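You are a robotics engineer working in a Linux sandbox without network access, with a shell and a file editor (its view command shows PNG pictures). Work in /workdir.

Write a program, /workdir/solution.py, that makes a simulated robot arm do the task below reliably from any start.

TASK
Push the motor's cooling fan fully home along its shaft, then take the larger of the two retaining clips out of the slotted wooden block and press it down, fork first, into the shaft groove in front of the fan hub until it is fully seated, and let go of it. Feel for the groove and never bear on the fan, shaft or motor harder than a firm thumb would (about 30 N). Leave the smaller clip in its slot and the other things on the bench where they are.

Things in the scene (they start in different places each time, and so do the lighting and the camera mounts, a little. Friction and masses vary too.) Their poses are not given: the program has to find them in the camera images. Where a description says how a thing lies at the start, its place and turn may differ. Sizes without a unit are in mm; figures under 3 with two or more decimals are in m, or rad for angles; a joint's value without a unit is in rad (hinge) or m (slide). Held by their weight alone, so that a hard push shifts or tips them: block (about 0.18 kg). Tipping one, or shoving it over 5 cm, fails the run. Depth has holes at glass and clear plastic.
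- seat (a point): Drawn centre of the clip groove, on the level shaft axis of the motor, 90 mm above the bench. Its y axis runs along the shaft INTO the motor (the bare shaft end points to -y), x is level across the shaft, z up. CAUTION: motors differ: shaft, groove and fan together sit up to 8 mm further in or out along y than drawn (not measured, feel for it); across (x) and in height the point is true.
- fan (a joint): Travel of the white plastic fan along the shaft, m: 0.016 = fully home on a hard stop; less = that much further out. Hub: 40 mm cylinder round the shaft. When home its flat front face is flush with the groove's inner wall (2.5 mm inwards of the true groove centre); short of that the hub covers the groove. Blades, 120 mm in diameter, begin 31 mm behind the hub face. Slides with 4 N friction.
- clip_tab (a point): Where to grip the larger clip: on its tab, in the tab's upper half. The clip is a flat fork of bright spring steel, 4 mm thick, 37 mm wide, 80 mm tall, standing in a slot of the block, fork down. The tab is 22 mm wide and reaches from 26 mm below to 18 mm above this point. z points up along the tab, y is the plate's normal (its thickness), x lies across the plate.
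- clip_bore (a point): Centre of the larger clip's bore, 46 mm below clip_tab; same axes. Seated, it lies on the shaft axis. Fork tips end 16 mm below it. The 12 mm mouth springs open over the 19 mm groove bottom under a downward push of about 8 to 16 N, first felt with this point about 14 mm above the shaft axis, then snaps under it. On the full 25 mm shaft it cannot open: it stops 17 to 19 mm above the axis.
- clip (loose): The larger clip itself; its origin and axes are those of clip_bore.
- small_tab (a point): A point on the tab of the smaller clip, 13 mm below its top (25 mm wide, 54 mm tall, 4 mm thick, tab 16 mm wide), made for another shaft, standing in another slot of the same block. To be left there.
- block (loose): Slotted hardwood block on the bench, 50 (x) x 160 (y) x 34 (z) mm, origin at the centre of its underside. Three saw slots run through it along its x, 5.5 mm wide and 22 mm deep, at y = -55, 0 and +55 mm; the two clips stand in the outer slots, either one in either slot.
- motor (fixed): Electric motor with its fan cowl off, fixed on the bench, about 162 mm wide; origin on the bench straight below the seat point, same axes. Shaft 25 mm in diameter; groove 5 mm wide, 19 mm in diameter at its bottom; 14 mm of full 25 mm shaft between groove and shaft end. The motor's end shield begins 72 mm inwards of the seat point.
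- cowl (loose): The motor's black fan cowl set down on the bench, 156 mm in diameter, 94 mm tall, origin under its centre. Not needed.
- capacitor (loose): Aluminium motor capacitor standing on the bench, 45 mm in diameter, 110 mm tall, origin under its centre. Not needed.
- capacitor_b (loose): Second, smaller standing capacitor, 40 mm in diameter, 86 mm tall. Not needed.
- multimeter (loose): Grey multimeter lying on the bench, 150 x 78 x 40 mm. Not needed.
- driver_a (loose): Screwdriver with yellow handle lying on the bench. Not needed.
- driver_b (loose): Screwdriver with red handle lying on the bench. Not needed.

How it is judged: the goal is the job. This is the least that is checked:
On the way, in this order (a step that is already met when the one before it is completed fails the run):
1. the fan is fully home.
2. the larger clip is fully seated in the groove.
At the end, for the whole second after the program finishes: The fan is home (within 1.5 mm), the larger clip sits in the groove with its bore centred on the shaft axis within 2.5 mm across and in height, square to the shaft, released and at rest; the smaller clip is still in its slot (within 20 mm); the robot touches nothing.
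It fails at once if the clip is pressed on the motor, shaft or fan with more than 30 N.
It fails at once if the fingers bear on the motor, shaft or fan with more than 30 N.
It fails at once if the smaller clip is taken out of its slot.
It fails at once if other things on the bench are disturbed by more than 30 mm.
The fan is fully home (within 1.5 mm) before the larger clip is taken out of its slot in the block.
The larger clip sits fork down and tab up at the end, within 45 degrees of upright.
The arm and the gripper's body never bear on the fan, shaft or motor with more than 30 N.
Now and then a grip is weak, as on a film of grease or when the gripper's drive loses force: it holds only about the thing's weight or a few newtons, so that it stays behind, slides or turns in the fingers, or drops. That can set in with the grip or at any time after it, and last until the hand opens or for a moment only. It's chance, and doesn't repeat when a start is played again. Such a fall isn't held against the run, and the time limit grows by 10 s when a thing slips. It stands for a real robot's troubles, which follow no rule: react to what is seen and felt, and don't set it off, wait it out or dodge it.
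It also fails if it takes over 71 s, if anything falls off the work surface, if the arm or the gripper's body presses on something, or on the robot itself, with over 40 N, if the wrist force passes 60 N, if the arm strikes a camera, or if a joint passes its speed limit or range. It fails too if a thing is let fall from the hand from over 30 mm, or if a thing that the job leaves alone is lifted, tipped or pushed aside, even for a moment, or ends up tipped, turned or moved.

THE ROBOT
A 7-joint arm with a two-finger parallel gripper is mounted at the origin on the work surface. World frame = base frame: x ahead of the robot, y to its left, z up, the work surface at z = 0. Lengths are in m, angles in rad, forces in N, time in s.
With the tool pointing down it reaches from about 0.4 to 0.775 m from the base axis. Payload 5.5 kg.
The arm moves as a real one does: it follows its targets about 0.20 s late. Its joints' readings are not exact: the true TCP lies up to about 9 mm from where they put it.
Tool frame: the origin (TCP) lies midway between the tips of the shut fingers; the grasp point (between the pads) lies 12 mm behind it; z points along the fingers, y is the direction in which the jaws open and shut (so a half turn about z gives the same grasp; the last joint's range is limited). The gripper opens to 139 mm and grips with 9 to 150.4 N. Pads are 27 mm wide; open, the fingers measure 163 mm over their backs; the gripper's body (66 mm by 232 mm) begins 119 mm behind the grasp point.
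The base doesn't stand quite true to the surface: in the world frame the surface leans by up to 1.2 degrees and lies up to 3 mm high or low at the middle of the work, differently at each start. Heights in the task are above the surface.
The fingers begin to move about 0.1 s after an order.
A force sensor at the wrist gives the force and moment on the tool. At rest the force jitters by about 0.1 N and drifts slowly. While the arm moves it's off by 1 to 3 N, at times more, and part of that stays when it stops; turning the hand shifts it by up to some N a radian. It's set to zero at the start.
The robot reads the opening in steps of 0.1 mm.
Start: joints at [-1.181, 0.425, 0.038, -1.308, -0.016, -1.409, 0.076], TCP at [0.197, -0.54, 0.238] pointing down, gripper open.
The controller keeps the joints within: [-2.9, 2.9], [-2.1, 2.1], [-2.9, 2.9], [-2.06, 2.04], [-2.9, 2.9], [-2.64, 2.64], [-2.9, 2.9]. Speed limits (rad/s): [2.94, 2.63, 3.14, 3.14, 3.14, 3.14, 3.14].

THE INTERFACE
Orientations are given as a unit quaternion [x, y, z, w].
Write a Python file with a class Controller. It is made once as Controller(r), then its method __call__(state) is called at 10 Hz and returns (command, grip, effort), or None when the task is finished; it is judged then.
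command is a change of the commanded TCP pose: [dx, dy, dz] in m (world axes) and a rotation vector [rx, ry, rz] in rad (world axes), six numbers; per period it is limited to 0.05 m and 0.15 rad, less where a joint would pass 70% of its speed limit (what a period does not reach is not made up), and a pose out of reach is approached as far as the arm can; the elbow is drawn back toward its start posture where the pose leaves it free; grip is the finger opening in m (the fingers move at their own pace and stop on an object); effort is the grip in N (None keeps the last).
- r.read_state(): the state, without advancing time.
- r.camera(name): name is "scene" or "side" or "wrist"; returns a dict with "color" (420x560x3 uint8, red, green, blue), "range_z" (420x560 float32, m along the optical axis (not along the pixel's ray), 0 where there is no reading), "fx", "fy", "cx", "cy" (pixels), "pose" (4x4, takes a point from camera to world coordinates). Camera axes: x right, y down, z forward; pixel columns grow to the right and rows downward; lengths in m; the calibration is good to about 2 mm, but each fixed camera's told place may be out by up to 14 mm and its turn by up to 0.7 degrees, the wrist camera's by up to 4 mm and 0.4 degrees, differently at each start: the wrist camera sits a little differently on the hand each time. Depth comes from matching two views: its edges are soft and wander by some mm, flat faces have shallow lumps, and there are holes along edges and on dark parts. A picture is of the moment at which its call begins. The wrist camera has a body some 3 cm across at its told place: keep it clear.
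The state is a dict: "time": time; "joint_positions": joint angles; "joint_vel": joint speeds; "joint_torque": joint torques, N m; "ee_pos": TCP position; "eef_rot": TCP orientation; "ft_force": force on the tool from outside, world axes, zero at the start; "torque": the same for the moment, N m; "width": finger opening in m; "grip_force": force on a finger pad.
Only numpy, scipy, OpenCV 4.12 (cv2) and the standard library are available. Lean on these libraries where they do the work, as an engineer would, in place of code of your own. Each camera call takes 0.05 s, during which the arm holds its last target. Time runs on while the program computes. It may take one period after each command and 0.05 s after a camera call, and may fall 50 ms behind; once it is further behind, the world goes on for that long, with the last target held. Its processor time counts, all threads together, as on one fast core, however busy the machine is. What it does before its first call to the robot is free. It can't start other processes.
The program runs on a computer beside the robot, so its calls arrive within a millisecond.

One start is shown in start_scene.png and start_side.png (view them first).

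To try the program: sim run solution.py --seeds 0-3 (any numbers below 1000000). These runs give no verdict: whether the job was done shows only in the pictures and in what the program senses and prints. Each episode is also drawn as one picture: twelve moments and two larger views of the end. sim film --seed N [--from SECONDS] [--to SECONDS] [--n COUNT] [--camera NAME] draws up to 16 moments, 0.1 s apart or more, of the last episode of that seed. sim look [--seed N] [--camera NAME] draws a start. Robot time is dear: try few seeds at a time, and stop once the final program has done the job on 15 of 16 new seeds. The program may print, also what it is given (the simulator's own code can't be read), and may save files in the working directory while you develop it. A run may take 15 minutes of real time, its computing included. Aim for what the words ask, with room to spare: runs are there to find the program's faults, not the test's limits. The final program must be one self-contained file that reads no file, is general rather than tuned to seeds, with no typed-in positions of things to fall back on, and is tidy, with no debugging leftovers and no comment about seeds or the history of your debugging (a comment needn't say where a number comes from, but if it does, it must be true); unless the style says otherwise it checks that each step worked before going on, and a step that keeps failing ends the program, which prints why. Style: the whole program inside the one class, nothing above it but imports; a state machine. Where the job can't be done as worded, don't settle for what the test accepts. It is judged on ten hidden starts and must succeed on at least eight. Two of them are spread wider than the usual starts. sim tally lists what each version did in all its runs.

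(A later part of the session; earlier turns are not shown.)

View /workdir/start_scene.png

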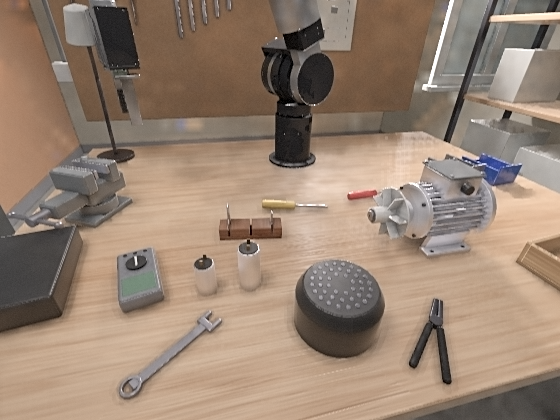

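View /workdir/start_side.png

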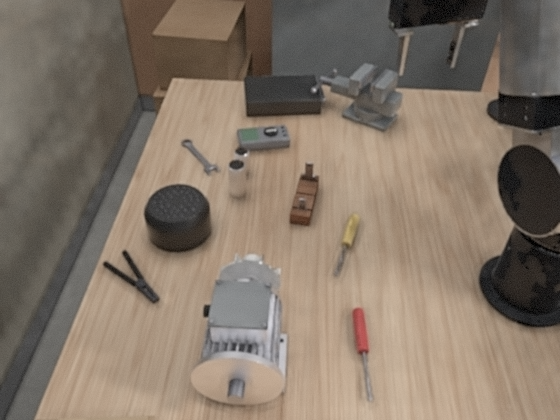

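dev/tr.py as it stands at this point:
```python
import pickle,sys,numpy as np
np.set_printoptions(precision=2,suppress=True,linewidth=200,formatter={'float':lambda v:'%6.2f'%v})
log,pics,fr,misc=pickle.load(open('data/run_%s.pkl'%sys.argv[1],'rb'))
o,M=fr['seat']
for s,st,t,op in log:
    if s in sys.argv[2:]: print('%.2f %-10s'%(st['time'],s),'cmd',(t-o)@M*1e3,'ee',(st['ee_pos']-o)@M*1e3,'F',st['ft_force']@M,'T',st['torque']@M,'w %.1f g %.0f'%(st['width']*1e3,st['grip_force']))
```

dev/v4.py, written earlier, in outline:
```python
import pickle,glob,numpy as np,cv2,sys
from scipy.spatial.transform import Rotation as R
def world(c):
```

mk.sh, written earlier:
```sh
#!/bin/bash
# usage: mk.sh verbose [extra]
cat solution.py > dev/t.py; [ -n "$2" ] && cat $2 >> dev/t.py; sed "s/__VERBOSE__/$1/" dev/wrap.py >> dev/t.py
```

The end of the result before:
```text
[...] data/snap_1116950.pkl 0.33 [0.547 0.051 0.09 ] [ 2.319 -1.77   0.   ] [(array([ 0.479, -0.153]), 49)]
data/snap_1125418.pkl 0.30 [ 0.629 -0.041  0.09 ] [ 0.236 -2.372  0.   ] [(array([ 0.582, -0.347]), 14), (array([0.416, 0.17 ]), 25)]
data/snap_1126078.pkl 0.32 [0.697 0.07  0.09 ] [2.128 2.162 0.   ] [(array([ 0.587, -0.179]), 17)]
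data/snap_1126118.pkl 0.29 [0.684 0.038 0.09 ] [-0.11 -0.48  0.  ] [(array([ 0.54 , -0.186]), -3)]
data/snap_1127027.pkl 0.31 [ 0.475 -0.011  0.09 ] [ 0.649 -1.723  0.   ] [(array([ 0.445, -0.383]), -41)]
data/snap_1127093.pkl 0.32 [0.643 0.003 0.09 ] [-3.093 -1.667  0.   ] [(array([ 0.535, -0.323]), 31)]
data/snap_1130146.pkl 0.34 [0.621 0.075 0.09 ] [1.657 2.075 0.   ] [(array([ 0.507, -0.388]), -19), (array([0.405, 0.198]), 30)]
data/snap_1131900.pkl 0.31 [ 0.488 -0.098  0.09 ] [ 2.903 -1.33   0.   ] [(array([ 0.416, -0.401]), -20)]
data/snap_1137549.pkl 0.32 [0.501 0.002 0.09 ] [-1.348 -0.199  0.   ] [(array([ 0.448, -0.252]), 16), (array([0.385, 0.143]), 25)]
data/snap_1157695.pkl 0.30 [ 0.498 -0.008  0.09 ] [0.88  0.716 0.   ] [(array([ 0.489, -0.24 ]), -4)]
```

```bash
cd /workdir; dev/mk.sh 1; sim run dev/t.py --seeds 0; python3 dev/tr.py 1116950 find_face press release
```

```text
seed 0: ran (41.9 s)
  peaks (forces smoothed over 0.04 s; joint_speed as a share of its limit): {'wrist_N': 14.58, 'joint_speed': 0.44}
  printed:
        0.0 -> survey
        0.1 -> view_motor
        hub [2.57 8.07 0.  ] bare 6.8
        hub [ 0.43  0.04 -0.  ] bare 6.8
        4.3 -> view_hub
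        hub [ 2.05 -1.35  0.96] bare 7.9
        6.0 -> touch_hub
        9.6 -> push_fan
        14.1 -> check_fan
        hub [-0.43  0.74 -0.04] bare 17.8
        15.5 -> view_block
        18.2 -> grasp
        20.8 -> lift
        22.2 -> carry
        25.9 -> find_face
        29.0 -> press
        38.0 -> release
        39.1 -> check_clip
        40.5 -> done
    key 1116950 shift [ 2.37 -1.67 -0.16] 
seed 0 drawn, picture: /workdir/pics/film_18_0.png
1 run
25.90 find_face  cmd [  0.00  -5.96  77.37] ee [ -0.05  -6.12  79.35] F [ -4.37  -2.40  -0.15] T [ -0.11   0.13   0.04] w 3.7 g 70
26.10 find_face  cmd [  0.00  -5.87  73.30] ee [ -0.03  -6.13  79.34] F [ -4.34  -2.60   0.18] T [ -0.11   0.15   0.03] w 3.7 g 70
26.20 find_face  cmd [  0.00  -5.75  68.00] ee [  0.07  -6.09  78.81] F [ -4.50  -2.86  -0.25] T [ -0.13   0.13   0.03] w 3.7 g 70
26.30 find_face  cmd [  0.00  -5.63  62.70] ee [  0.27  -5.88  77.29] F [ -4.27  -2.38  -0.35] T [ -0.13   0.16   0.03] w 3.7 g 70
26.40 find_face  cmd [ -0.00  -5.54  58.63] ee [  0.42  -5.73  73.98] F [ -3.71  -3.07   0.30] T [ -0.12   0.16   0.03] w 3.7 g 70
26.50 find_face  cmd [ -0.00  -5.50  57.00] ee [  0.18  -5.71  68.71] F [ -4.39  -2.34  -0.02] T [ -0.11   0.15   0.03] w 3.7 g 70
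26.60 find_face  cmd [ -0.00  -5.50  57.00] ee [ -0.16  -5.75  63.30] F [ -4.76  -2.41  -0.25] T [ -0.13   0.13   0.03] w 3.7 g 70
26.70 find_face  cmd [ -0.00  -5.50  57.00] ee [ -0.34  -5.76  59.54] F [ -4.54  -2.21  -0.99] T [ -0.11   0.14   0.03] w 3.7 g 70
26.80 find_face  cmd [ -0.00  -5.50  57.00] ee [ -0.26  -5.70  57.97] F [ -4.41  -2.76  -0.61] T [ -0.12   0.13   0.03] w 3.7 g 70
26.90 find_face  cmd [ -0.00  -5.50  57.00] ee [ -0.10  -5.66  57.50] F [ -4.39  -2.73  -0.43] T [ -0.13   0.13   0.03] w 3.7 g 70
27.00 find_face  cmd [ -0.00  -5.50  57.00] ee [ -0.09  -5.66  57.17] F [ -4.52  -2.58  -0.24] T [ -0.12   0.13   0.04] w 3.7 g 70
27.10 find_face  cmd [ -0.00  -5.50  57.00] ee [ -0.14  -5.70  56.92] F [ -4.09  -2.46  -0.43] T [ -0.12   0.13   0.04] w 3.7 g 70
27.20 find_face  cmd [ -0.00  -5.50  57.00] ee [ -0.22  -5.73  56.70] F [ -4.38  -2.69  -0.41] T [ -0.12   0.14   0.03] w 3.7 g 70
27.30 find_face  cmd [ -0.00  -5.50  57.00] ee [ -0.21  -5.71  56.77] F [ -4.09  -2.51  -0.61] T [ -0.12   0.13   0.05] w 3.7 g 70
27.40 find_face  cmd [ -0.00  -5.50  57.00] ee [ -0.13  -5.67  57.06] F [ -4.17  -2.54  -0.31] T [ -0.13   0.13   0.02] w 3.7 g 70
27.50 find_face  cmd [  0.00  -5.20  57.00] ee [ -0.06  -5.63  57.27] F [ -4.22  -2.32  -0.30] T [ -0.12   0.13   0.04] w 3.7 g 70
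27.60 find_face  cmd [  0.00  -4.90  57.00] ee [ -0.06  -5.62  57.34] F [ -4.24  -2.57  -0.37] T [ -0.12   0.14   0.02] w 3.7 g 70
27.70 find_face  cmd [  0.00  -4.60  57.00] ee [ -0.06  -5.52  57.35] F [ -4.24  -2.60  -0.39] T [ -0.13   0.12   0.04] w 3.7 g 70
27.80 find_face  cmd [  0.00  -4.30  57.00] ee [ -0.05  -5.28  57.35] F [ -4.26  -2.41  -0.36] T [ -0.13   0.13   0.03] w 3.7 g 70
27.90 find_face  cmd [  0.00  -4.00  57.00] ee [ -0.04  -4.98  57.34] F [ -4.27  -2.67  -0.39] T [ -0.12   0.14   0.04] w 3.7 g 70
28.00 find_face  cmd [  0.00  -3.70  57.00] ee [ -0.03  -4.67  57.35] F [ -4.35  -2.51  -0.32] T [ -0.12   0.15   0.04] w 3.7 g 70
28.10 find_face  cmd [  0.00  -3.40  57.00] ee [  0.00  -4.37  57.36] F [ -4.21  -2.55  -0.29] T [ -0.12   0.14   0.04] w 3.7 g 70
28.20 find_face  cmd [  0.00  -3.10  57.00] ee [  0.02  -4.06  57.35] F [ -4.47  -2.57  -0.62] T [ -0.12   0.14   0.03] w 3.7 g 70
28.30 find_face  cmd [  0.00  -2.80  57.00] ee [  0.03  -3.76  57.35] F [ -4.47  -2.41  -0.38] T [ -0.12   0.14   0.04] w 3.7 g 70
28.40 find_face  cmd [  0.00  -2.50  57.00] ee [  0.05  -3.45  57.35] F [ -4.37  -2.59  -0.24] T [ -0.12   0.13   0.04] w 3.7 g 70
28.50 find_face  cmd [  0.00  -2.20  57.00] ee [  0.05  -3.16  57.33] F [ -4.36  -2.77  -0.45] T [ -0.13   0.13   0.03] w 3.7 g 70
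28.60 find_face  cmd [  0.00  -1.90  57.00] ee [  0.04  -2.87  57.31] F [ -4.10  -2.50  -0.63] T [ -0.13   0.13   0.04] w 3.7 g 70
28.70 find_face  cmd [  0.00  -1.60  57.00] ee [  0.04  -2.57  57.29] F [ -4.15  -2.53  -0.33] T [ -0.11   0.14   0.02] w 3.7 g 70
28.80 find_face  cmd [  0.00  -1.30  57.00] ee [  0.04  -2.31  57.27] F [ -4.20  -2.96  -0.27] T [ -0.27   0.14   0.03] w 3.7 g 70
28.90 find_face  cmd [  0.00  -1.00  57.00] ee [  0.10  -2.22  57.27] F [ -4.40  -3.82  -0.23] T [ -0.51   0.18   0.05] w 3.7 g 70
29.00 press      cmd [  0.00  -2.51  57.00] ee [  0.13  -2.11  57.25] F [ -4.29  -4.68   0.07] T [ -0.85   0.22   0.04] w 3.7 g 70
29.10 press      cmd [  0.00  -2.51  57.00] ee [  0.05  -2.04  57.24] F [ -3.96  -5.44   0.05] T [ -1.09   0.01   0.05] w 3.7 g 70
29.20 press      cmd [  0.00  -2.51  57.00] ee [  0.14  -2.12  57.35] F [ -4.34  -4.89  -0.78] T [ -0.82   0.18   0.06] w 3.7 g 70
29.30 press      cmd [  0.00  -2.51  57.00] ee [  0.32  -2.26  57.57] F [ -4.30  -3.52  -0.65] T [ -0.44   0.15   0.05] w 3.7 g 70
29.40 press      cmd [ -0.00  -2.51  56.70] ee [  0.19  -2.31  57.61] F [ -4.21  -3.16  -0.35] T [ -0.28   0.09   0.04] w 3.7 g 70
29.50 press      cmd [ -0.01  -2.51  56.40] ee [ -0.01  -2.33  57.51] F [ -4.33  -2.70  -0.29] T [ -0.27   0.11   0.04] w 3.7 g 70
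29.60 press      cmd [ -0.02  -2.51  56.10] ee [ -0.26  -2.36  57.32] F [ -4.39  -2.73  -0.59] T [ -0.21   0.11   0.04] w 3.7 g 70
29.70 press      cmd [ -0.01  -2.51  55.80] ee [ -0.58  -2.40  57.08] F [ -4.06  -2.53  -0.84] T [ -0.13   0.14   0.02] w 3.7 g 70
29.80 press      cmd [ -0.02  -2.51  55.50] ee [ -0.53  -2.51  56.85] F [ -4.41  -2.39  -0.45] T [ -0.11   0.12   0.04] w 3.7 g 70
29.90 press      cmd [ -0.03  -2.51  55.20] ee [ -0.31  -2.54  56.63] F [ -4.27  -2.31  -0.68] T [ -0.11   0.13   0.04] w 3.7 g 70
30.00 press      cmd [ -0.04  -2.51  54.90] ee [ -0.19  -2.56  56.41] F [ -4.33  -2.43  -0.61] T [ -0.11   0.13   0.04] w 3.7 g 70
30.10 press      cmd [ -0.04  -2.51  54.60] ee [ -0.11  -2.56  56.18] F [ -4.31  -2.61  -0.13] T [ -0.11   0.13   0.04] w 3.7 g 70
30.20 press      cmd [ -0.05  -2.51  54.30] ee [ -0.04  -2.57  55.96] F [ -4.26  -2.55  -0.48] T [ -0.13   0.14   0.04] w 3.7 g 70
30.30 press      cmd [ -0.05  -2.51  54.00] ee [  0.00  -2.55  55.74] F [ -4.17  -2.46  -0.43] T [ -0.12   0.13   0.03] w 3.7 g 70
30.40 press      cmd [ -0.05  -2.51  53.70] ee [  0.03  -2.54  55.52] F [ -4.15  -2.41  -0.33] T [ -0.11   0.13   0.03] w 3.7 g 70
30.50 press      cmd [ -0.04  -2.51  53.40] ee [  0.04  -2.55  55.19] F [ -4.13  -2.40  -0.42] T [ -0.11   0.14   0.05] w 3.7 g 70
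30.60 press      cmd [ -0.04  -2.51  53.10] ee [ -0.03  -2.58  54.64] F [ -4.11  -2.66  -0.28] T [ -0.11   0.12   0.04] w 3.7 g 70
30.70 press      cmd [ -0.05  -2.51  52.80] ee [ -0.09  -2.62  54.14] F [ -4.42  -2.38  -0.32] T [ -0.11   0.13   0.03] w 3.7 g 70
30.80 press      cmd [ -0.06  -2.51  52.50] ee [ -0.10  -2.63  53.78] F [ -4.35  -2.47  -0.43] T [ -0.11   0.13   0.03] w 3.7 g 70
30.90 press      cmd [ -0.06  -2.51  52.20] ee [ -0.10  -2.63  53.47] F [ -4.26  -2.55  -0.15] T [ -0.12   0.13   0.03] w 3.7 g 70
31.00 press      cmd [ -0.07  -2.51  51.90] ee [ -0.10  -2.63  53.17] F [ -4.37  -2.59  -0.16] T [ -0.13   0.13   0.04] w 3.7 g 70
31.10 press      cmd [ -0.08  -2.51  51.60] ee [ -0.12  -2.63  52.86] F [ -4.33  -2.56  -0.02] T [ -0.13   0.14   0.03] w 3.7 g 70
31.20 press      cmd [ -0.08  -2.51  51.30] ee [ -0.12  -2.64  52.55] F [ -4.23  -2.45  -0.18] T [ -0.13   0.13   0.03] w 3.7 g 70
31.30 press      cmd [ -0.09  -2.51  51.00] ee [ -0.13  -2.63  52.25] F [ -4.28  -2.37  -0.25] T [ -0.12   0.13   0.04] w 3.7 g 70
31.40 press      cmd [ -0.09  -2.51  50.70] ee [ -0.14  -2.63  51.95] F [ -4.27  -2.58  -0.25] T [ -0.12   0.13   0.03] w 3.7 g 70
31.50 press      cmd [ -0.10  -2.51  50.40] ee [ -0.14  -2.63  51.65] F [ -4.33  -2.42  -0.29] T [ -0.11   0.13   0.02] w 3.7 g 70
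31.60 press      cmd [ -0.10  -2.51  50.10] ee [ -0.15  -2.62  51.35] F [ -4.24  -2.66  -0.26] T [ -0.11   0.12   0.03] w 3.7 g 70
31.70 press      cmd [ -0.10  -2.51  49.80] ee [ -0.15  -2.64  51.05] F [ -4.24  -2.44  -0.28] T [ -0.11   0.13   0.03] w 3.7 g 70
31.80 press      cmd [ -0.11  -2.51  49.50] ee [ -0.16  -2.64  50.75] F [ -4.19  -2.59  -0.19] T [ -0.12   0.13   0.02] w 3.7 g 70
31.90 press      cmd [ -0.11  -2.51  49.20] ee [ -0.16  -2.63  50.45] F [ -4.31  -2.54  -0.59] T [ -0.11   0.13   0.03] w 3.7 g 70
32.00 press      cmd [ -0.11  -2.51  48.90] ee [ -0.16  -2.64  50.15] F [ -4.19  -2.47  -0.30] T [ -0.12   0.13   0.03] w 3.7 g 70
32.10 press      cmd [ -0.12  -2.51  48.60] ee [ -0.17  -2.63  49.85] F [ -4.25  -2.49  -0.34] T [ -0.13   0.12   0.04] w 3.7 g 70
32.20 press      cmd [ -0.12  -2.51  48.30] ee [ -0.17  -2.63  49.55] F [ -4.20  -2.52  -0.32] T [ -0.12   0.13   0.03] w 3.7 g 70
32.30 press      cmd [ -0.11  -2.51  48.00] ee [ -0.17  -2.64  49.25] F [ -4.04  -2.51  -0.23] T [ -0.13   0.14   0.05] w 3.7 g 70
32.40 press      cmd [ -0.13  -2.51  47.70] ee [ -0.19  -2.63  48.95] F [ -4.56  -2.29  -0.01] T [ -0.11   0.20   0.04] w 3.7 g 70
32.50 press      cmd [ -0.16  -2.51  47.40] ee [ -0.27  -2.65  48.65] F [ -5.03  -2.18   0.52] T [ -0.12   0.35   0.03] w 3.7 g 70
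32.60 press      cmd [ -0.21  -2.51  47.10] ee [ -0.28  -2.62  48.38] F [ -5.25  -2.67   2.06] T [ -0.13   0.43   0.04] w 3.7 g 70
32.70 press      cmd [ -0.26  -2.51  46.80] ee [ -0.23  -2.63  48.16] F [ -5.50  -2.47   3.70] T [ -0.10   0.57   0.03] w 3.7 g 70
32.80 press      cmd [ -0.33  -2.51  46.50] ee [ -0.21  -2.64  47.94] F [ -5.93  -2.56   5.49] T [ -0.11   0.69   0.03] w 3.7 g 70
32.90 press      cmd [ -0.42  -2.51  46.20] ee [ -0.17  -2.64  47.71] F [ -6.26  -2.49   7.64] T [ -0.12   0.76   0.04] w 3.7 g 70
33.00 press      cmd [ -0.51  -2.51  45.90] ee [ -0.16  -2.64  47.51] F [ -6.46  -2.58   9.07] T [ -0.09   0.80   0.03] w 3.7 g 70
33.10 press      cmd [ -0.60  -2.51  45.60] ee [ -0.16  -2.66  47.28] F [ -6.47  -2.33   9.86] T [ -0.11   0.80   0.04] w 3.7 g 70
33.20 press      cmd [ -0.68  -2.51  45.30] ee [ -0.17  -2.67  47.06] F [ -6.25  -2.45  10.33] T [ -0.11   0.78   0.04] w 3.7 g 70
33.30 press      cmd [ -0.76  -2.51  45.00] ee [ -0.18  -2.68  46.81] F [ -6.15  -2.33  10.38] T [ -0.09   0.76   0.03] w 3.7 g 70
33.40 press      cmd [ -0.84  -2.51  44.70] ee [ -0.19  -2.71  46.55] F [ -6.21  -2.26  10.50] T [ -0.09   0.75   0.04] w 3.7 g 70
33.50 press      cmd [ -0.91  -2.51  44.40] ee [ -0.21  -2.72  46.29] F [ -5.79  -2.22  10.06] T [ -0.11   0.65   0.04] w 3.7 g 70
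33.60 press      cmd [ -0.97  -2.51  44.10] ee [ -0.23  -2.75  46.00] F [ -5.55  -2.41  11.55] T [ -0.07   0.66   0.03] w 3.7 g 70
33.70 press      cmd [ -1.02  -2.51  43.80] ee [ -0.24  -2.83  45.71] F [ -5.42  -2.32  10.49] T [ -0.12   0.59   0.04] w 3.7 g 70
33.80 press      cmd [ -1.07  -2.51  43.50] ee [ -0.26  -2.83  45.40] F [ -5.48  -1.44  10.65] T [  0.25   0.62   0.03] w 3.7 g 70
33.90 press      cmd [ -1.10  -2.51  43.20] ee [ -0.35  -2.99  45.04] F [ -4.94  -3.72   9.28] T [ -0.43   0.43   0.02] w 3.7 g 70
34.00 press      cmd [ -1.15  -2.51  42.90] ee [ -0.31  -2.97  44.73] F [ -5.40  -2.28   9.16] T [ -0.01   0.52   0.03] w 3.7 g 70
34.10 press      cmd [ -1.19  -2.51  42.60] ee [ -0.35  -2.98  44.41] F [ -5.25  -1.40   8.20] T [  0.20   0.45   0.05] w 3.7 g 70
34.20 press      cmd [ -1.20  -2.51  42.30] ee [ -0.44  -3.15  44.05] F [ -4.42  -4.23   7.27] T [ -0.63   0.24   0.01] w 3.7 g 70
34.30 press      cmd [ -1.22  -2.51  42.00] ee [ -0.43  -3.09  43.66] F [ -4.48  -3.68   5.85] T [ -0.44   0.20   0.03] w 3.7 g 70
34.40 press      cmd [ -1.21  -2.51  41.70] ee [ -0.52  -3.09  43.28] F [ -4.06  -2.49   4.83] T [ -0.11   0.06   0.03] w 3.7 g 70
34.50 press      cmd [ -1.21  -2.51  41.40] ee [ -0.52  -3.12  42.96] F [ -4.01  -2.92   5.20] T [ -0.30   0.07   0.02] w 3.7 g 70
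34.60 press      cmd [ -1.19  -2.51  41.10] ee [ -0.54  -3.14  42.61] F [ -3.86  -2.35   5.41] T [ -0.01  -0.00   0.05] w 3.7 g 70
34.70 press      cmd [ -1.17  -2.51  40.80] ee [ -0.64  -3.18  42.23] F [ -3.52  -1.78   4.92] T [  0.12  -0.11   0.04] w 3.7 g 70
34.80 press      cmd [ -1.12  -2.51  40.50] ee [ -0.72  -3.20  41.83] F [ -2.88  -1.84   2.48] T [  0.08  -0.36   0.02] w 3.7 g 70
34.90 press      cmd [ -1.06  -2.51  40.20] ee [ -0.75  -3.01  41.49] F [ -2.69  -1.85   2.61] T [  0.07  -0.46   0.05] w 3.7 g 70
35.00 press      cmd [ -0.97  -2.51  39.90] ee [ -0.78  -2.99  41.19] F [ -2.00  -2.40   2.91] T [ -0.07  -0.60   0.04] w 3.7 g 70
35.10 press      cmd [ -0.85  -2.51  39.60] ee [ -0.80  -2.83  40.88] F [ -1.17  -2.09   1.43] T [  0.02  -0.77   0.05] w 3.7 g 70
35.20 press      cmd [ -0.73  -2.51  39.30] ee [ -0.86  -2.79  40.50] F [ -1.11  -2.34   0.75] T [ -0.15  -0.95   0.05] w 3.7 g 70
35.30 press      cmd [ -0.61  -2.51  39.00] ee [ -0.85  -2.73  40.22] F [ -1.18  -3.48   1.32] T [ -0.38  -0.96   0.03] w 3.7 g 70
35.40 press      cmd [ -0.47  -2.51  38.70] ee [ -0.87  -2.74  39.88] F [ -0.66  -3.51  -1.04] T [ -0.39  -1.03   0.02] w 3.7 g 70
35.50 press      cmd [ -0.36  -2.51  38.40] ee [ -0.85  -2.63  39.54] F [ -1.31  -2.26  -1.05] T [  0.01  -0.81   0.03] w 3.7 g 70
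35.60 press      cmd [ -0.25  -2.51  38.10] ee [ -0.86  -2.64  39.20] F [ -1.51  -3.21  -1.11] T [ -0.25  -0.77   0.03] w 3.7 g 70
35.70 press      cmd [ -0.16  -2.51  37.80] ee [ -0.85  -2.63  38.89] F [ -1.77  -3.26  -2.56] T [ -0.26  -0.69   0.05] w 3.7 g 70
35.80 press      cmd [ -0.08  -2.51  37.50] ee [ -0.80  -2.53  38.57] F [ -2.15  -2.42  -2.65] T [ -0.07  -0.57   0.02] w 3.7 g 70
35.90 press      cmd [ -0.01  -2.51  37.20] ee [ -0.75  -2.48  38.28] F [ -2.57  -2.91  -3.26] T [ -0.18  -0.48   0.04] w 3.7 g 70
36.00 press      cmd [  0.05  -2.51  36.90] ee [ -0.67  -2.44  37.98] F [ -2.67  -3.32  -3.36] T [ -0.31  -0.38   0.03] w 3.7 g 70
36.10 press      cmd [  0.10  -2.51  36.60] ee [ -0.63  -2.40  37.69] F [ -2.96  -3.63  -3.47] T [ -0.44  -0.28   0.04] w 3.7 g 70
36.20 press      cmd [  0.13  -2.51  36.30] ee [ -0.57  -2.40  37.39] F [ -3.34  -4.01  -4.14] T [ -0.50  -0.19   0.04] w 3.7 g 70
36.30 press      cmd [  0.15  -2.51  36.00] ee [ -0.51  -2.39  37.11] F [ -3.73  -3.60  -4.14] T [ -0.50  -0.04   0.05] w 3.7 g 70
36.40 press      cmd [  0.14  -2.51  35.70] ee [ -0.42  -2.42  36.81] F [ -4.23  -3.19  -4.39] T [ -0.40   0.11   0.06] w 3.7 g 70
36.50 press      cmd [  0.12  -2.51  35.40] ee [ -0.35  -2.46  36.51] F [ -4.62  -2.95  -4.19] T [ -0.30   0.26   0.03] w 3.7 g 70
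36.60 press      cmd [  0.09  -2.51  35.10] ee [ -0.28  -2.49  36.24] F [ -5.00  -2.63  -4.31] T [ -0.24   0.39   0.03] w 3.7 g 70
36.70 press      cmd [  0.04  -2.51  34.80] ee [ -0.23  -2.50  35.96] F [ -5.40  -2.80  -4.27] T [ -0.21   0.46   0.04] w 3.7 g 70
36.80 press      cmd [ -0.02  -2.51  34.50] ee [ -0.20  -2.50  35.68] F [ -5.57  -2.74  -3.99] T [ -0.21   0.54   0.04] w 3.7 g 70
36.90 press      cmd [ -0.07  -2.51  34.20] ee [ -0.18  -2.49  35.41] F [ -5.57  -2.79  -3.63] T [ -0.20   0.57   0.03] w 3.7 g 70
37.00 press      cmd [ -0.13  -2.51  33.90] ee [ -0.16  -2.51  35.13] F [ -5.59  -2.67  -3.07] T [ -0.20   0.60   0.04] w 3.7 g 70
37.10 press      cmd [ -0.19  -2.51  33.60] ee [ -0.14  -2.52  34.85] F [ -5.61  -2.89  -2.69] T [ -0.20   0.62   0.03] w 3.7 g 70
37.20 press      cmd [ -0.25  -2.51  33.30] ee [ -0.13  -2.53  34.58] F [ -5.71  -2.98  -2.26] T [ -0.18   0.64   0.03] w 3.7 g 70
37.30 press      cmd [ -0.31  -2.51  33.00] ee [ -0.14  -2.54  34.30] F [ -5.72  -2.84  -1.67] T [ -0.15   0.65   0.03] w 3.7 g 70
37.40 press      cmd [ -0.40  -2.51  32.70] ee [ -0.11  -2.54  34.08] F [ -6.28  -2.66   2.49] T [ -0.16   0.81   0.03] w 3.7 g 70
37.50 press      cmd [ -0.51  -2.51  32.40] ee [ -0.08  -2.54  33.98] F [ -7.02  -2.89   7.02] T [ -0.16   1.07   0.02] w 3.7 g 70
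37.60 press      cmd [ -0.05  -2.57  33.88] ee [ -0.05  -2.57  33.88] F [ -8.42  -2.08  11.40] T [  0.02   1.40   0.03] w 3.7 g 70
37.70 press      cmd [ -0.05  -2.57  33.88] ee [  0.03  -2.61  33.82] F [ -8.73  -2.01  14.26] T [  0.11   1.52   0.04] w 3.7 g 70
37.80 press      cmd [ -0.05  -2.57  33.88] ee [  0.03  -2.61  33.82] F [ -8.63  -1.86  14.09] T [  0.10   1.47   0.02] w 3.7 g 70
37.90 press      cmd [ -0.05  -2.57  33.88] ee [  0.05  -2.60  33.83] F [ -8.91  -2.35  13.08] T [ -0.00   1.51   0.04] w 3.7 g 70
38.00 release    cmd [ -0.05  -2.57  33.88] ee [  0.10  -2.59  33.87] F [ -8.01  -2.44  10.57] T [ -0.10   1.31   0.03] w 3.7 g 70
38.10 release    cmd [ -0.05  -2.57  33.88] ee [  0.09  -2.60  33.89] F [ -7.89  -2.49   9.77] T [ -0.08   1.26   0.04] w 3.7 g 70
38.20 release    cmd [ -0.05  -2.57  33.88] ee [  0.12  -2.59  33.87] F [ -4.04  -2.65   0.66] T [ -0.12   0.11   0.03] w 13.8 g 0
38.30 release    cmd [ -0.05  -2.57  33.88] ee [  0.22  -2.55  33.93] F [ -4.14  -2.51   0.12] T [ -0.13   0.14   0.02] w 15.7 g 0
38.40 release    cmd [ -0.05  -2.57  36.38] ee [  0.19  -2.55  34.07] F [ -4.24  -2.80   0.39] T [ -0.13   0.12   0.03] w 16.0 g 0
38.50 release    cmd [ -0.05  -2.57  42.80] ee [  0.07  -2.59  34.17] F [ -4.12  -2.63   0.19] T [ -0.12   0.14   0.04] w 16.0 g 0
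38.60 release    cmd [ -0.05  -2.57  51.59] ee [ -0.29  -2.72  34.69] F [ -4.41  -2.59  -0.53] T [ -0.13   0.13   0.02] w 16.0 g 0
38.70 release    cmd [ -0.05  -2.57  61.17] ee [ -0.86  -2.84  37.16] F [ -3.74  -2.50  -1.17] T [ -0.12   0.13   0.03] w 16.0 g 0
38.80 release    cmd [ -0.05  -2.57  69.96] ee [ -0.84  -2.79  43.60] F [ -3.74  -2.02  -0.43] T [ -0.09   0.14   0.04] w 16.0 g 0
38.90 release    cmd [ -0.05  -2.57  76.39] ee [ -0.22  -2.86  52.80] F [ -4.41  -3.16   0.53] T [ -0.11   0.13   0.05] w 16.0 g 0
39.00 release    cmd [ -0.05  -2.57  78.88] ee [  0.17  -2.60  62.31] F [ -4.25  -2.35   0.67] T [ -0.11   0.15   0.03] w 16.0 g 0
```

```bash
cd /workdir; cat > dev/v8.py <<'E'
import sys;sys.path.insert(0,'dev')
from v4 import *
log,pics,fr,misc=pickle.load(open('data/run_%s.pkl'%sys.argv[1],'rb'))
rows=[];seen=set()
for s,n,st,c in pics:
    if s in('lift','carry') and s not in seen:
        seen.add(s)
        Pt=((world(c)-st['ee_pos'])@R.from_quat(st['eef_rot']).as_matrix()+misc['camera_shift'])*1000
        P=Pt[c['range_z']>0];P=P[(np.abs(P[:,1])<8)&(P[:,2]>-20)&(P[:,2]<80)&(np.abs(P[:,0])<50)]
        crop=cv2.resize(c['color'][170:253,270:353,::-1],(500,500),interpolation=cv2.INTER_CUBIC)
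        d=cv2.applyColorMap(np.clip((Pt[170:253,270:353,2]+20)*2,0,255).astype(np.uint8),cv2.COLORMAP_TURBO);d[c['range_z'][170:253,270:353]==0]=0
        rows.append(np.hstack([crop,cv2.resize(d,(500,500),interpolation=0),scat(P,0,2,(-20,-20),(40,80),5),scat(P,1,2,(-20,-20),(20,80),5)]))
    if s=='check_clip' and s not in seen:
        seen.add(s);o,M=fr['seat']
        P=(world(c)[c['range_z']>.27]+R.from_quat(st['eef_rot']).apply(misc['camera_shift'])-o)@M*1000
        rows.append(np.hstack([cv2.resize(c['color'][60:260,60:360,::-1],(750,500),interpolation=cv2.INTER_CUBIC),scat(P[np.abs(P[:,1]+3)<5],0,2,(-40,-15),(40,85),5)[::-1],scat(P[np.abs(P[:,0])<8],1,2,(-30,-15),(40,85),5)[::-1]]))
cv2.imwrite('pics/a.png',np.vstack(rows))
E
python3 dev/v8.py 1116950
```

View /workdir/pics/a.png

View /workdir/pics/film_18_0.png

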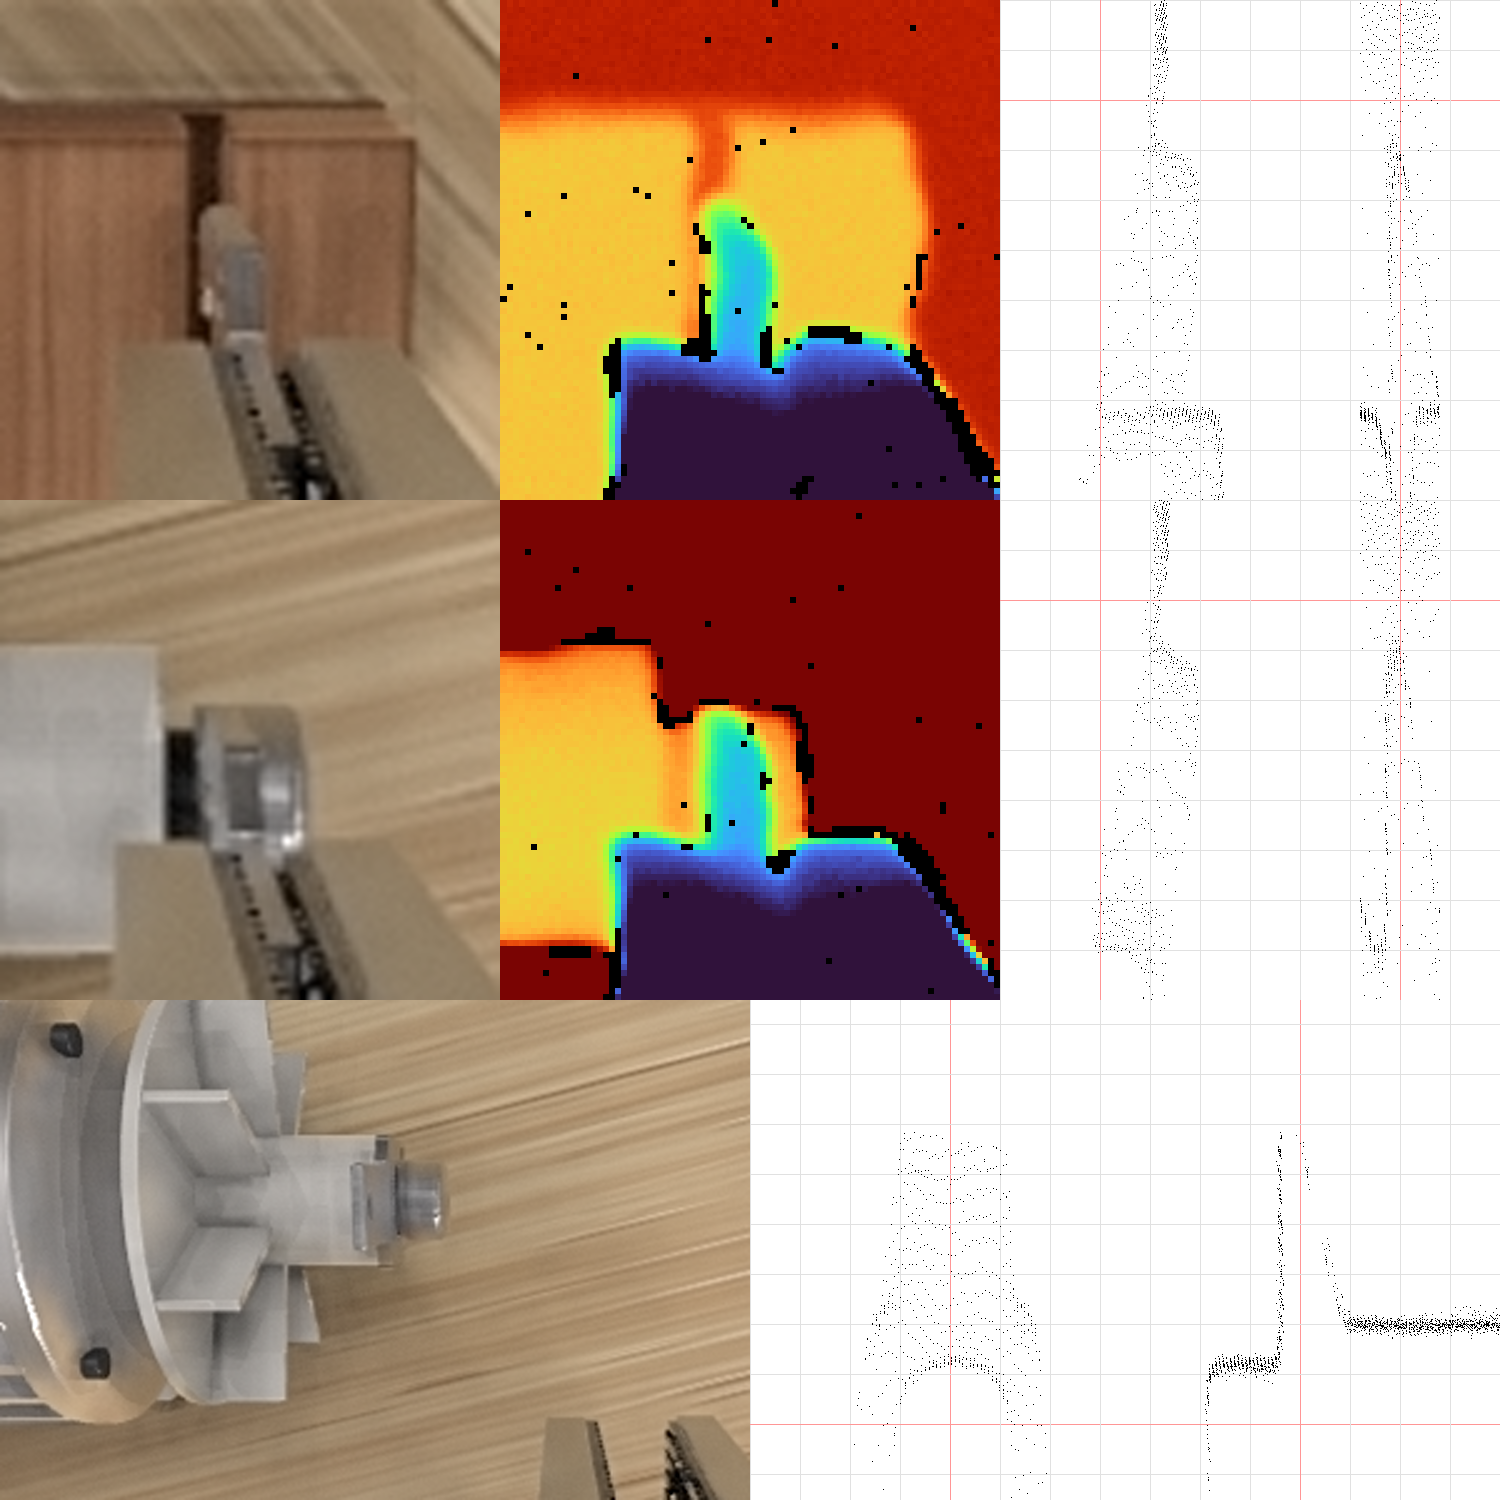

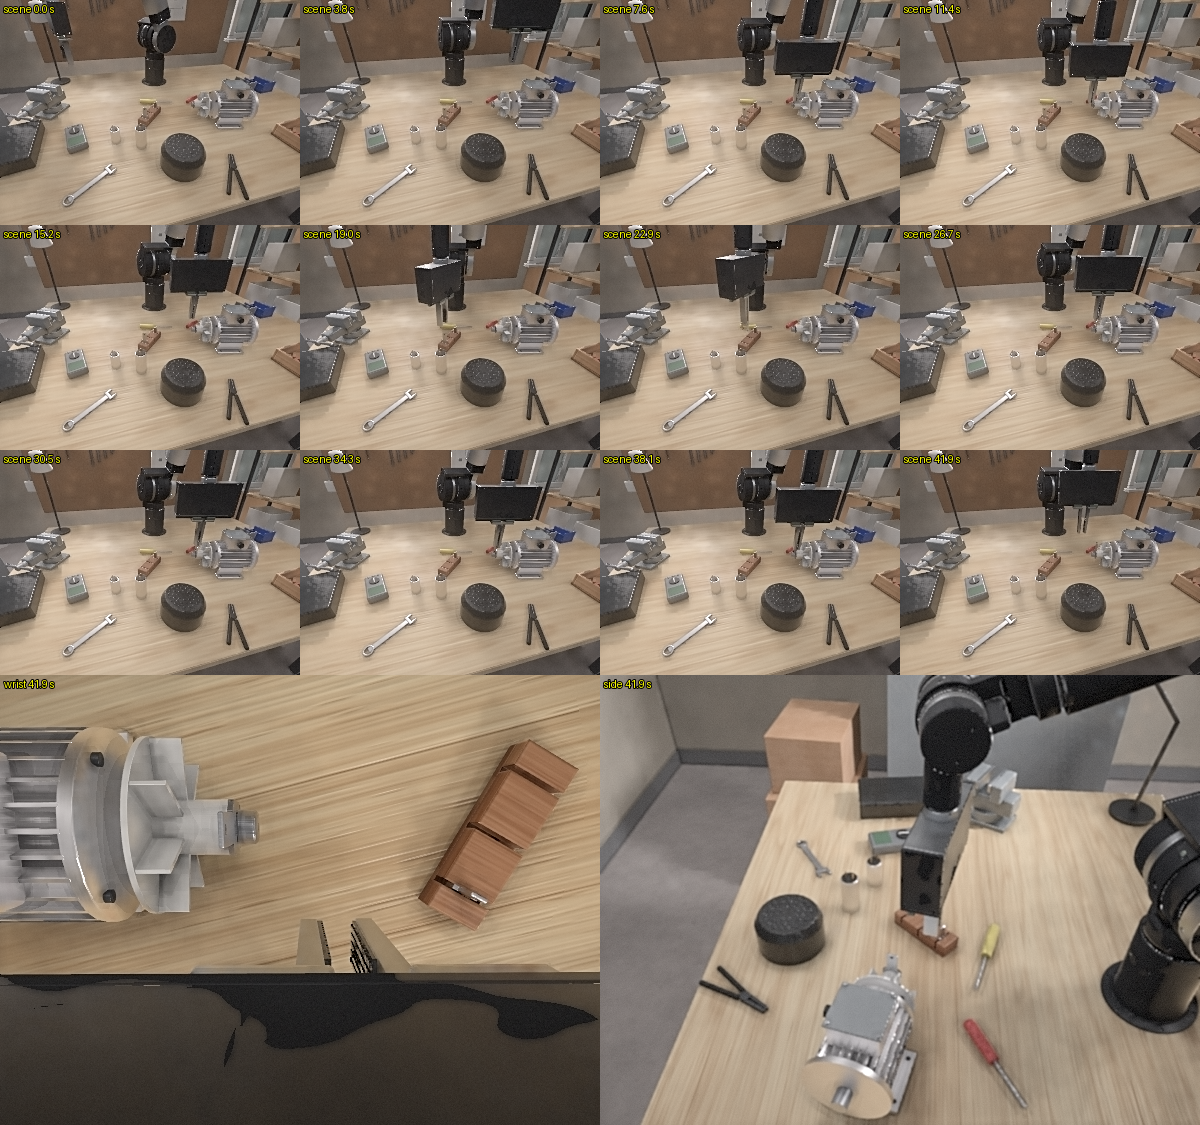

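```bash
cd /workdir; dev/mk.sh 0; sim run dev/t.py --seeds 1-8 | grep -v drawn
cat > dev/sum.py <<'E'
import pickle,sys,glob,os,numpy as np
from scipy.spatial.transform import Rotation as R
sys.path.insert(0,'dev')
from v4 import world
np.set_printoptions(precision=1,suppress=True,linewidth=220)
for f in sorted(glob.glob('data/run_*'),key=os.path.getmtime)[-int(sys.argv[1]):]:
    log,pics,fr,misc=pickle.load(open(f,'rb'));o,M=fr['seat']
    L=[(st,t) for s,st,t,op in log if s=='press']
    print(f,'groove_y %.2f'%(misc.get('groove_y',0)*1e3),'min grip',min([st['grip_force'] for s,st,t,op in log if s in('lift','carry','find_face','press')] or [0]))
    if L:
        F=np.array([(st['ft_force']-misc['force_zero'])@M for st,t in L]);z=np.array([(st['ee_pos']-o)@M[:,2] for st,t in L])*1e3-34
        print('   Fz@',np.array([np.interp(-h,-z,F[:,2]) for h in(18,16,14,13,12,10,8,6,4,2,1,0)]),'end z %.1f'%z[-1],'|F|max',np.abs(F).max(0))
    for s,n,st,c in pics:
        if s in('lift','carry'):
            P=((world(c)[c['range_z']>0]-st['ee_pos'])@R.from_quat(st['eef_rot']).as_matrix()+misc['camera_shift'])*1000
            P=P[(np.abs(P[:,1])<4)&(P[:,2]>0)&(P[:,2]<50)&(P[:,0]>13.5)&(P[:,0]<45)]
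            if len(P): print('    ',s,len(P),'z %.1f x %.1f'%(np.percentile(P[:,2],10),np.percentile(P[:,0],95)),end='')
    print()
E
python3 dev/sum.py 9
```

```text
seed 1: ran (43.6 s)
  peaks (forces smoothed over 0.04 s; joint_speed as a share of its limit): {'wrist_N': 14.85, 'joint_speed': 0.19}
  printed:
    key 1130146 shift [ 1.72  2.09 -0.81] survey@0.0 view_motor@0.1 view_hub@4.4 touch_hub@5.8 push_fan@9.4 check_fan@14.5 view_block@15.9 grasp@19.4 lift@22.5 carry@23.8 find_face@27.5 press@30.5 release@39.5 check_clip@40.6 done@42.2
seed 2: ran (40.6 s)
  peaks (forces smoothed over 0.04 s; joint_speed as a share of its limit): {'wrist_N': 12.66, 'joint_speed': 0.21}
  printed:
    key 1131900 shift [ 2.86 -1.37 -1.18] survey@0.0 view_motor@0.1 view_hub@3.3 touch_hub@5.1 push_fan@8.5 check_fan@13.3 view_block@14.7 grasp@17.4 lift@20.5 carry@21.8 find_face@25.1 press@28.2 release@36.6 check_clip@37.7 done@39.2
seed 3: ran (42.4 s)
  peaks (forces smoothed over 0.04 s; joint_speed as a share of its limit): {'wrist_N': 20.68, 'joint_speed': 0.19}
  printed:
    key 1126118 shift [-0.17 -0.41  2.6 ] survey@0.0 view_motor@0.1 view_hub@4.5 touch_hub@6.3 push_fan@10.7 check_fan@15.5 view_block@16.9 grasp@19.4 lift@22.1 carry@23.4 find_face@26.7 press@29.5 release@38.5 check_clip@39.6 done@41.0
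seed 4: ran (41.1 s)
  peaks (forces smoothed over 0.04 s; joint_speed as a share of its limit): {'wrist_N': 14.43, 'joint_speed': 0.4}
  printed:
    key 1137549 shift [-1.3  -0.29 -1.68] survey@0.0 view_motor@0.1 view_hub@3.8 touch_hub@5.5 push_fan@8.8 check_fan@14.0 view_block@15.4 grasp@18.4 lift@21.1 carry@22.4 find_face@25.5 press@28.3 release@37.3 check_clip@38.4 done@39.7
seed 5: ran (42.1 s)
  peaks (forces smoothed over 0.04 s; joint_speed as a share of its limit): {'wrist_N': 18.3, 'joint_speed': 0.37}
  printed:
    key 1127093 shift [-3.1  -1.75 -1.34] survey@0.0 view_motor@0.1 view_hub@4.3 touch_hub@6.1 push_fan@9.6 check_fan@14.8 view_block@16.2 grasp@18.9 lift@21.5 carry@22.8 find_face@26.3 press@29.5 release@38.3 check_clip@39.4 done@40.7
seed 6: ran (42.2 s)
  peaks (forces smoothed over 0.04 s; joint_speed as a share of its limit): {'wrist_N': 13.47, 'joint_speed': 0.22}
  printed:
    key 1127027 shift [ 0.54 -1.72  2.43] survey@0.0 view_motor@0.1 view_hub@3.6 touch_hub@5.3 push_fan@9.6 check_fan@14.4 view_block@15.8 grasp@18.6 lift@21.5 carry@22.8 find_face@26.3 press@29.2 release@38.2 check_clip@39.3 done@40.8
seed 7: ran (42.9 s)
  peaks (forces smoothed over 0.04 s; joint_speed as a share of its limit): {'wrist_N': 13.84, 'joint_speed': 0.32}
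  printed:
    key 1104751 shift [0.33 0.33 0.58] survey@0.0 view_motor@0.1 view_hub@4.6 touch_hub@6.3 push_fan@10.2 check_fan@14.9 view_block@16.3 grasp@19.8 lift@22.3 carry@23.6 find_face@27.2 press@30.1 release@39.0 check_clip@40.1 done@41.5
seed 8: ran (32.2 s)
  peaks (forces smoothed over 0.04 s; joint_speed as a share of its limit): {'wrist_N': 14.82, 'joint_speed': 0.2}
  printed:
    30.9 s, press: the clip is on the shaft, not in the groove
    key 1157695 shift [0.82 0.83 1.79] survey@0.0 view_motor@0.1 view_hub@3.6 touch_hub@4.9 push_fan@8.9 check_fan@14.2 view_block@15.6 grasp@18.1 lift@20.8 carry@22.1 find_face@25.2 press@28.1 done@30.9
8 run
data/run_1116950.pkl groove_y -2.51 min grip 69.99586343765259
   Fz@ [ 0.2  0.1  5.4 10.8 11.9  7.5  3.9  0.2 -3.  -3.9 -2.5  6.6] end z -0.2 |F|max [ 4.8  3.  14.7]
     lift 133 z 11.8 x 19.4     lift 118 z 12.4 x 18.9     carry 128 z 12.0 x 19.4     carry 122 z 12.6 x 19.0
data/run_1137549.pkl groove_y -2.64 min grip 69.98330354690552
   Fz@ [ 0.1 -0.1  7.4 13.  13.1 10.   5.9  0.9 -2.2 -3.2 -2.1 12.4] end z -0.0 |F|max [ 4.8  2.7 14.3]
     lift 107 z 12.5 x 19.1     lift 102 z 12.8 x 19.5     carry 113 z 12.5 x 19.4     carry 90 z 12.9 x 18.9
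data/run_1126118.pkl groove_y -2.50 min grip 69.99709725379944
   Fz@ [ 0.1  0.1  6.8 12.6 13.2  9.6  6.   2.  -1.7 -3.1 -1.8  8. ] end z -0.1 |F|max [ 6.8  3.5 20.5]
     lift 104 z 12.8 x 18.7     lift 96 z 12.8 x 19.4     carry 92 z 12.8 x 18.9     carry 102 z 13.2 x 18.7
data/run_1130146.pkl groove_y -2.55 min grip 69.98487710952759
   Fz@ [ 0.2  0.8  7.7 12.6 12.2  9.   4.8 -0.1 -2.5 -3.5 -2.1 12.5] end z 0.1 |F|max [ 3.6  2.9 15.3]
     lift 98 z 13.5 x 18.0     lift 101 z 13.3 x 18.2     carry 98 z 13.1 x 17.8     carry 97 z 13.3 x 18.1
data/run_1131900.pkl groove_y -2.46 min grip 13.579114526510239
   Fz@ [ 0.1  0.3  1.9  1.9  2.   2.   1.9  1.7  1.9 10.8  8.8  8.8] end z 1.6 |F|max [ 1.5  2.7 12.3]
     lift 97 z 13.4 x 18.0     lift 98 z 12.7 x 18.4     carry 86 z 12.8 x 18.0     carry 98 z 12.8 x 18.8
data/run_1127093.pkl groove_y -2.58 min grip 69.98507738113403
   Fz@ [-0.1 -0.   6.6 11.3 11.7  8.5  4.   0.2 -3.  -3.7 -2.4 11.5] end z -0.1 |F|max [ 5.8  3.6 17.8]
     lift 123 z 12.0 x 19.3     lift 131 z 12.6 x 19.0     carry 103 z 12.1 x 19.1     carry 128 z 11.8 x 19.7
data/run_1127027.pkl groove_y -2.61 min grip 69.98819589614868
   Fz@ [-0.1  0.2  6.6 11.7 12.2  9.   4.5  0.2 -3.4 -3.6 -2.6  9.9] end z 0.0 |F|max [ 3.7  2.4 13.5]
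     lift 113 z 12.4 x 18.1     lift 115 z 12.6 x 18.4     carry 113 z 12.7 x 18.7     carry 116 z 12.8 x 18.3
data/run_1104751.pkl groove_y -2.53 min grip 69.99390006065369
   Fz@ [-0.3  0.2  8.4 11.  10.3  5.5  2.2 -0.8 -4.3 -3.8 -1.9 10.2] end z 0.4 |F|max [ 3.3  2.9 12.6]
     lift 98 z 14.7 x 17.8     lift 107 z 13.9 x 17.6     carry 107 z 13.5 x 17.6     carry 108 z 14.4 x 17.4
data/run_1157695.pkl groove_y -2.51 min grip 4.314295873045921
   Fz@ [4.9 6.  6.  6.  6.  6.  6.  6.  6.  6.  6.  6. ] end z 17.7 |F|max [4.1 3.4 6. ]
     lift 101 z 12.5 x 18.4     lift 103 z 13.0 x 18.9     carry 104 z 12.9 x 19.0     carry 101 z 13.1 x 18.9
```

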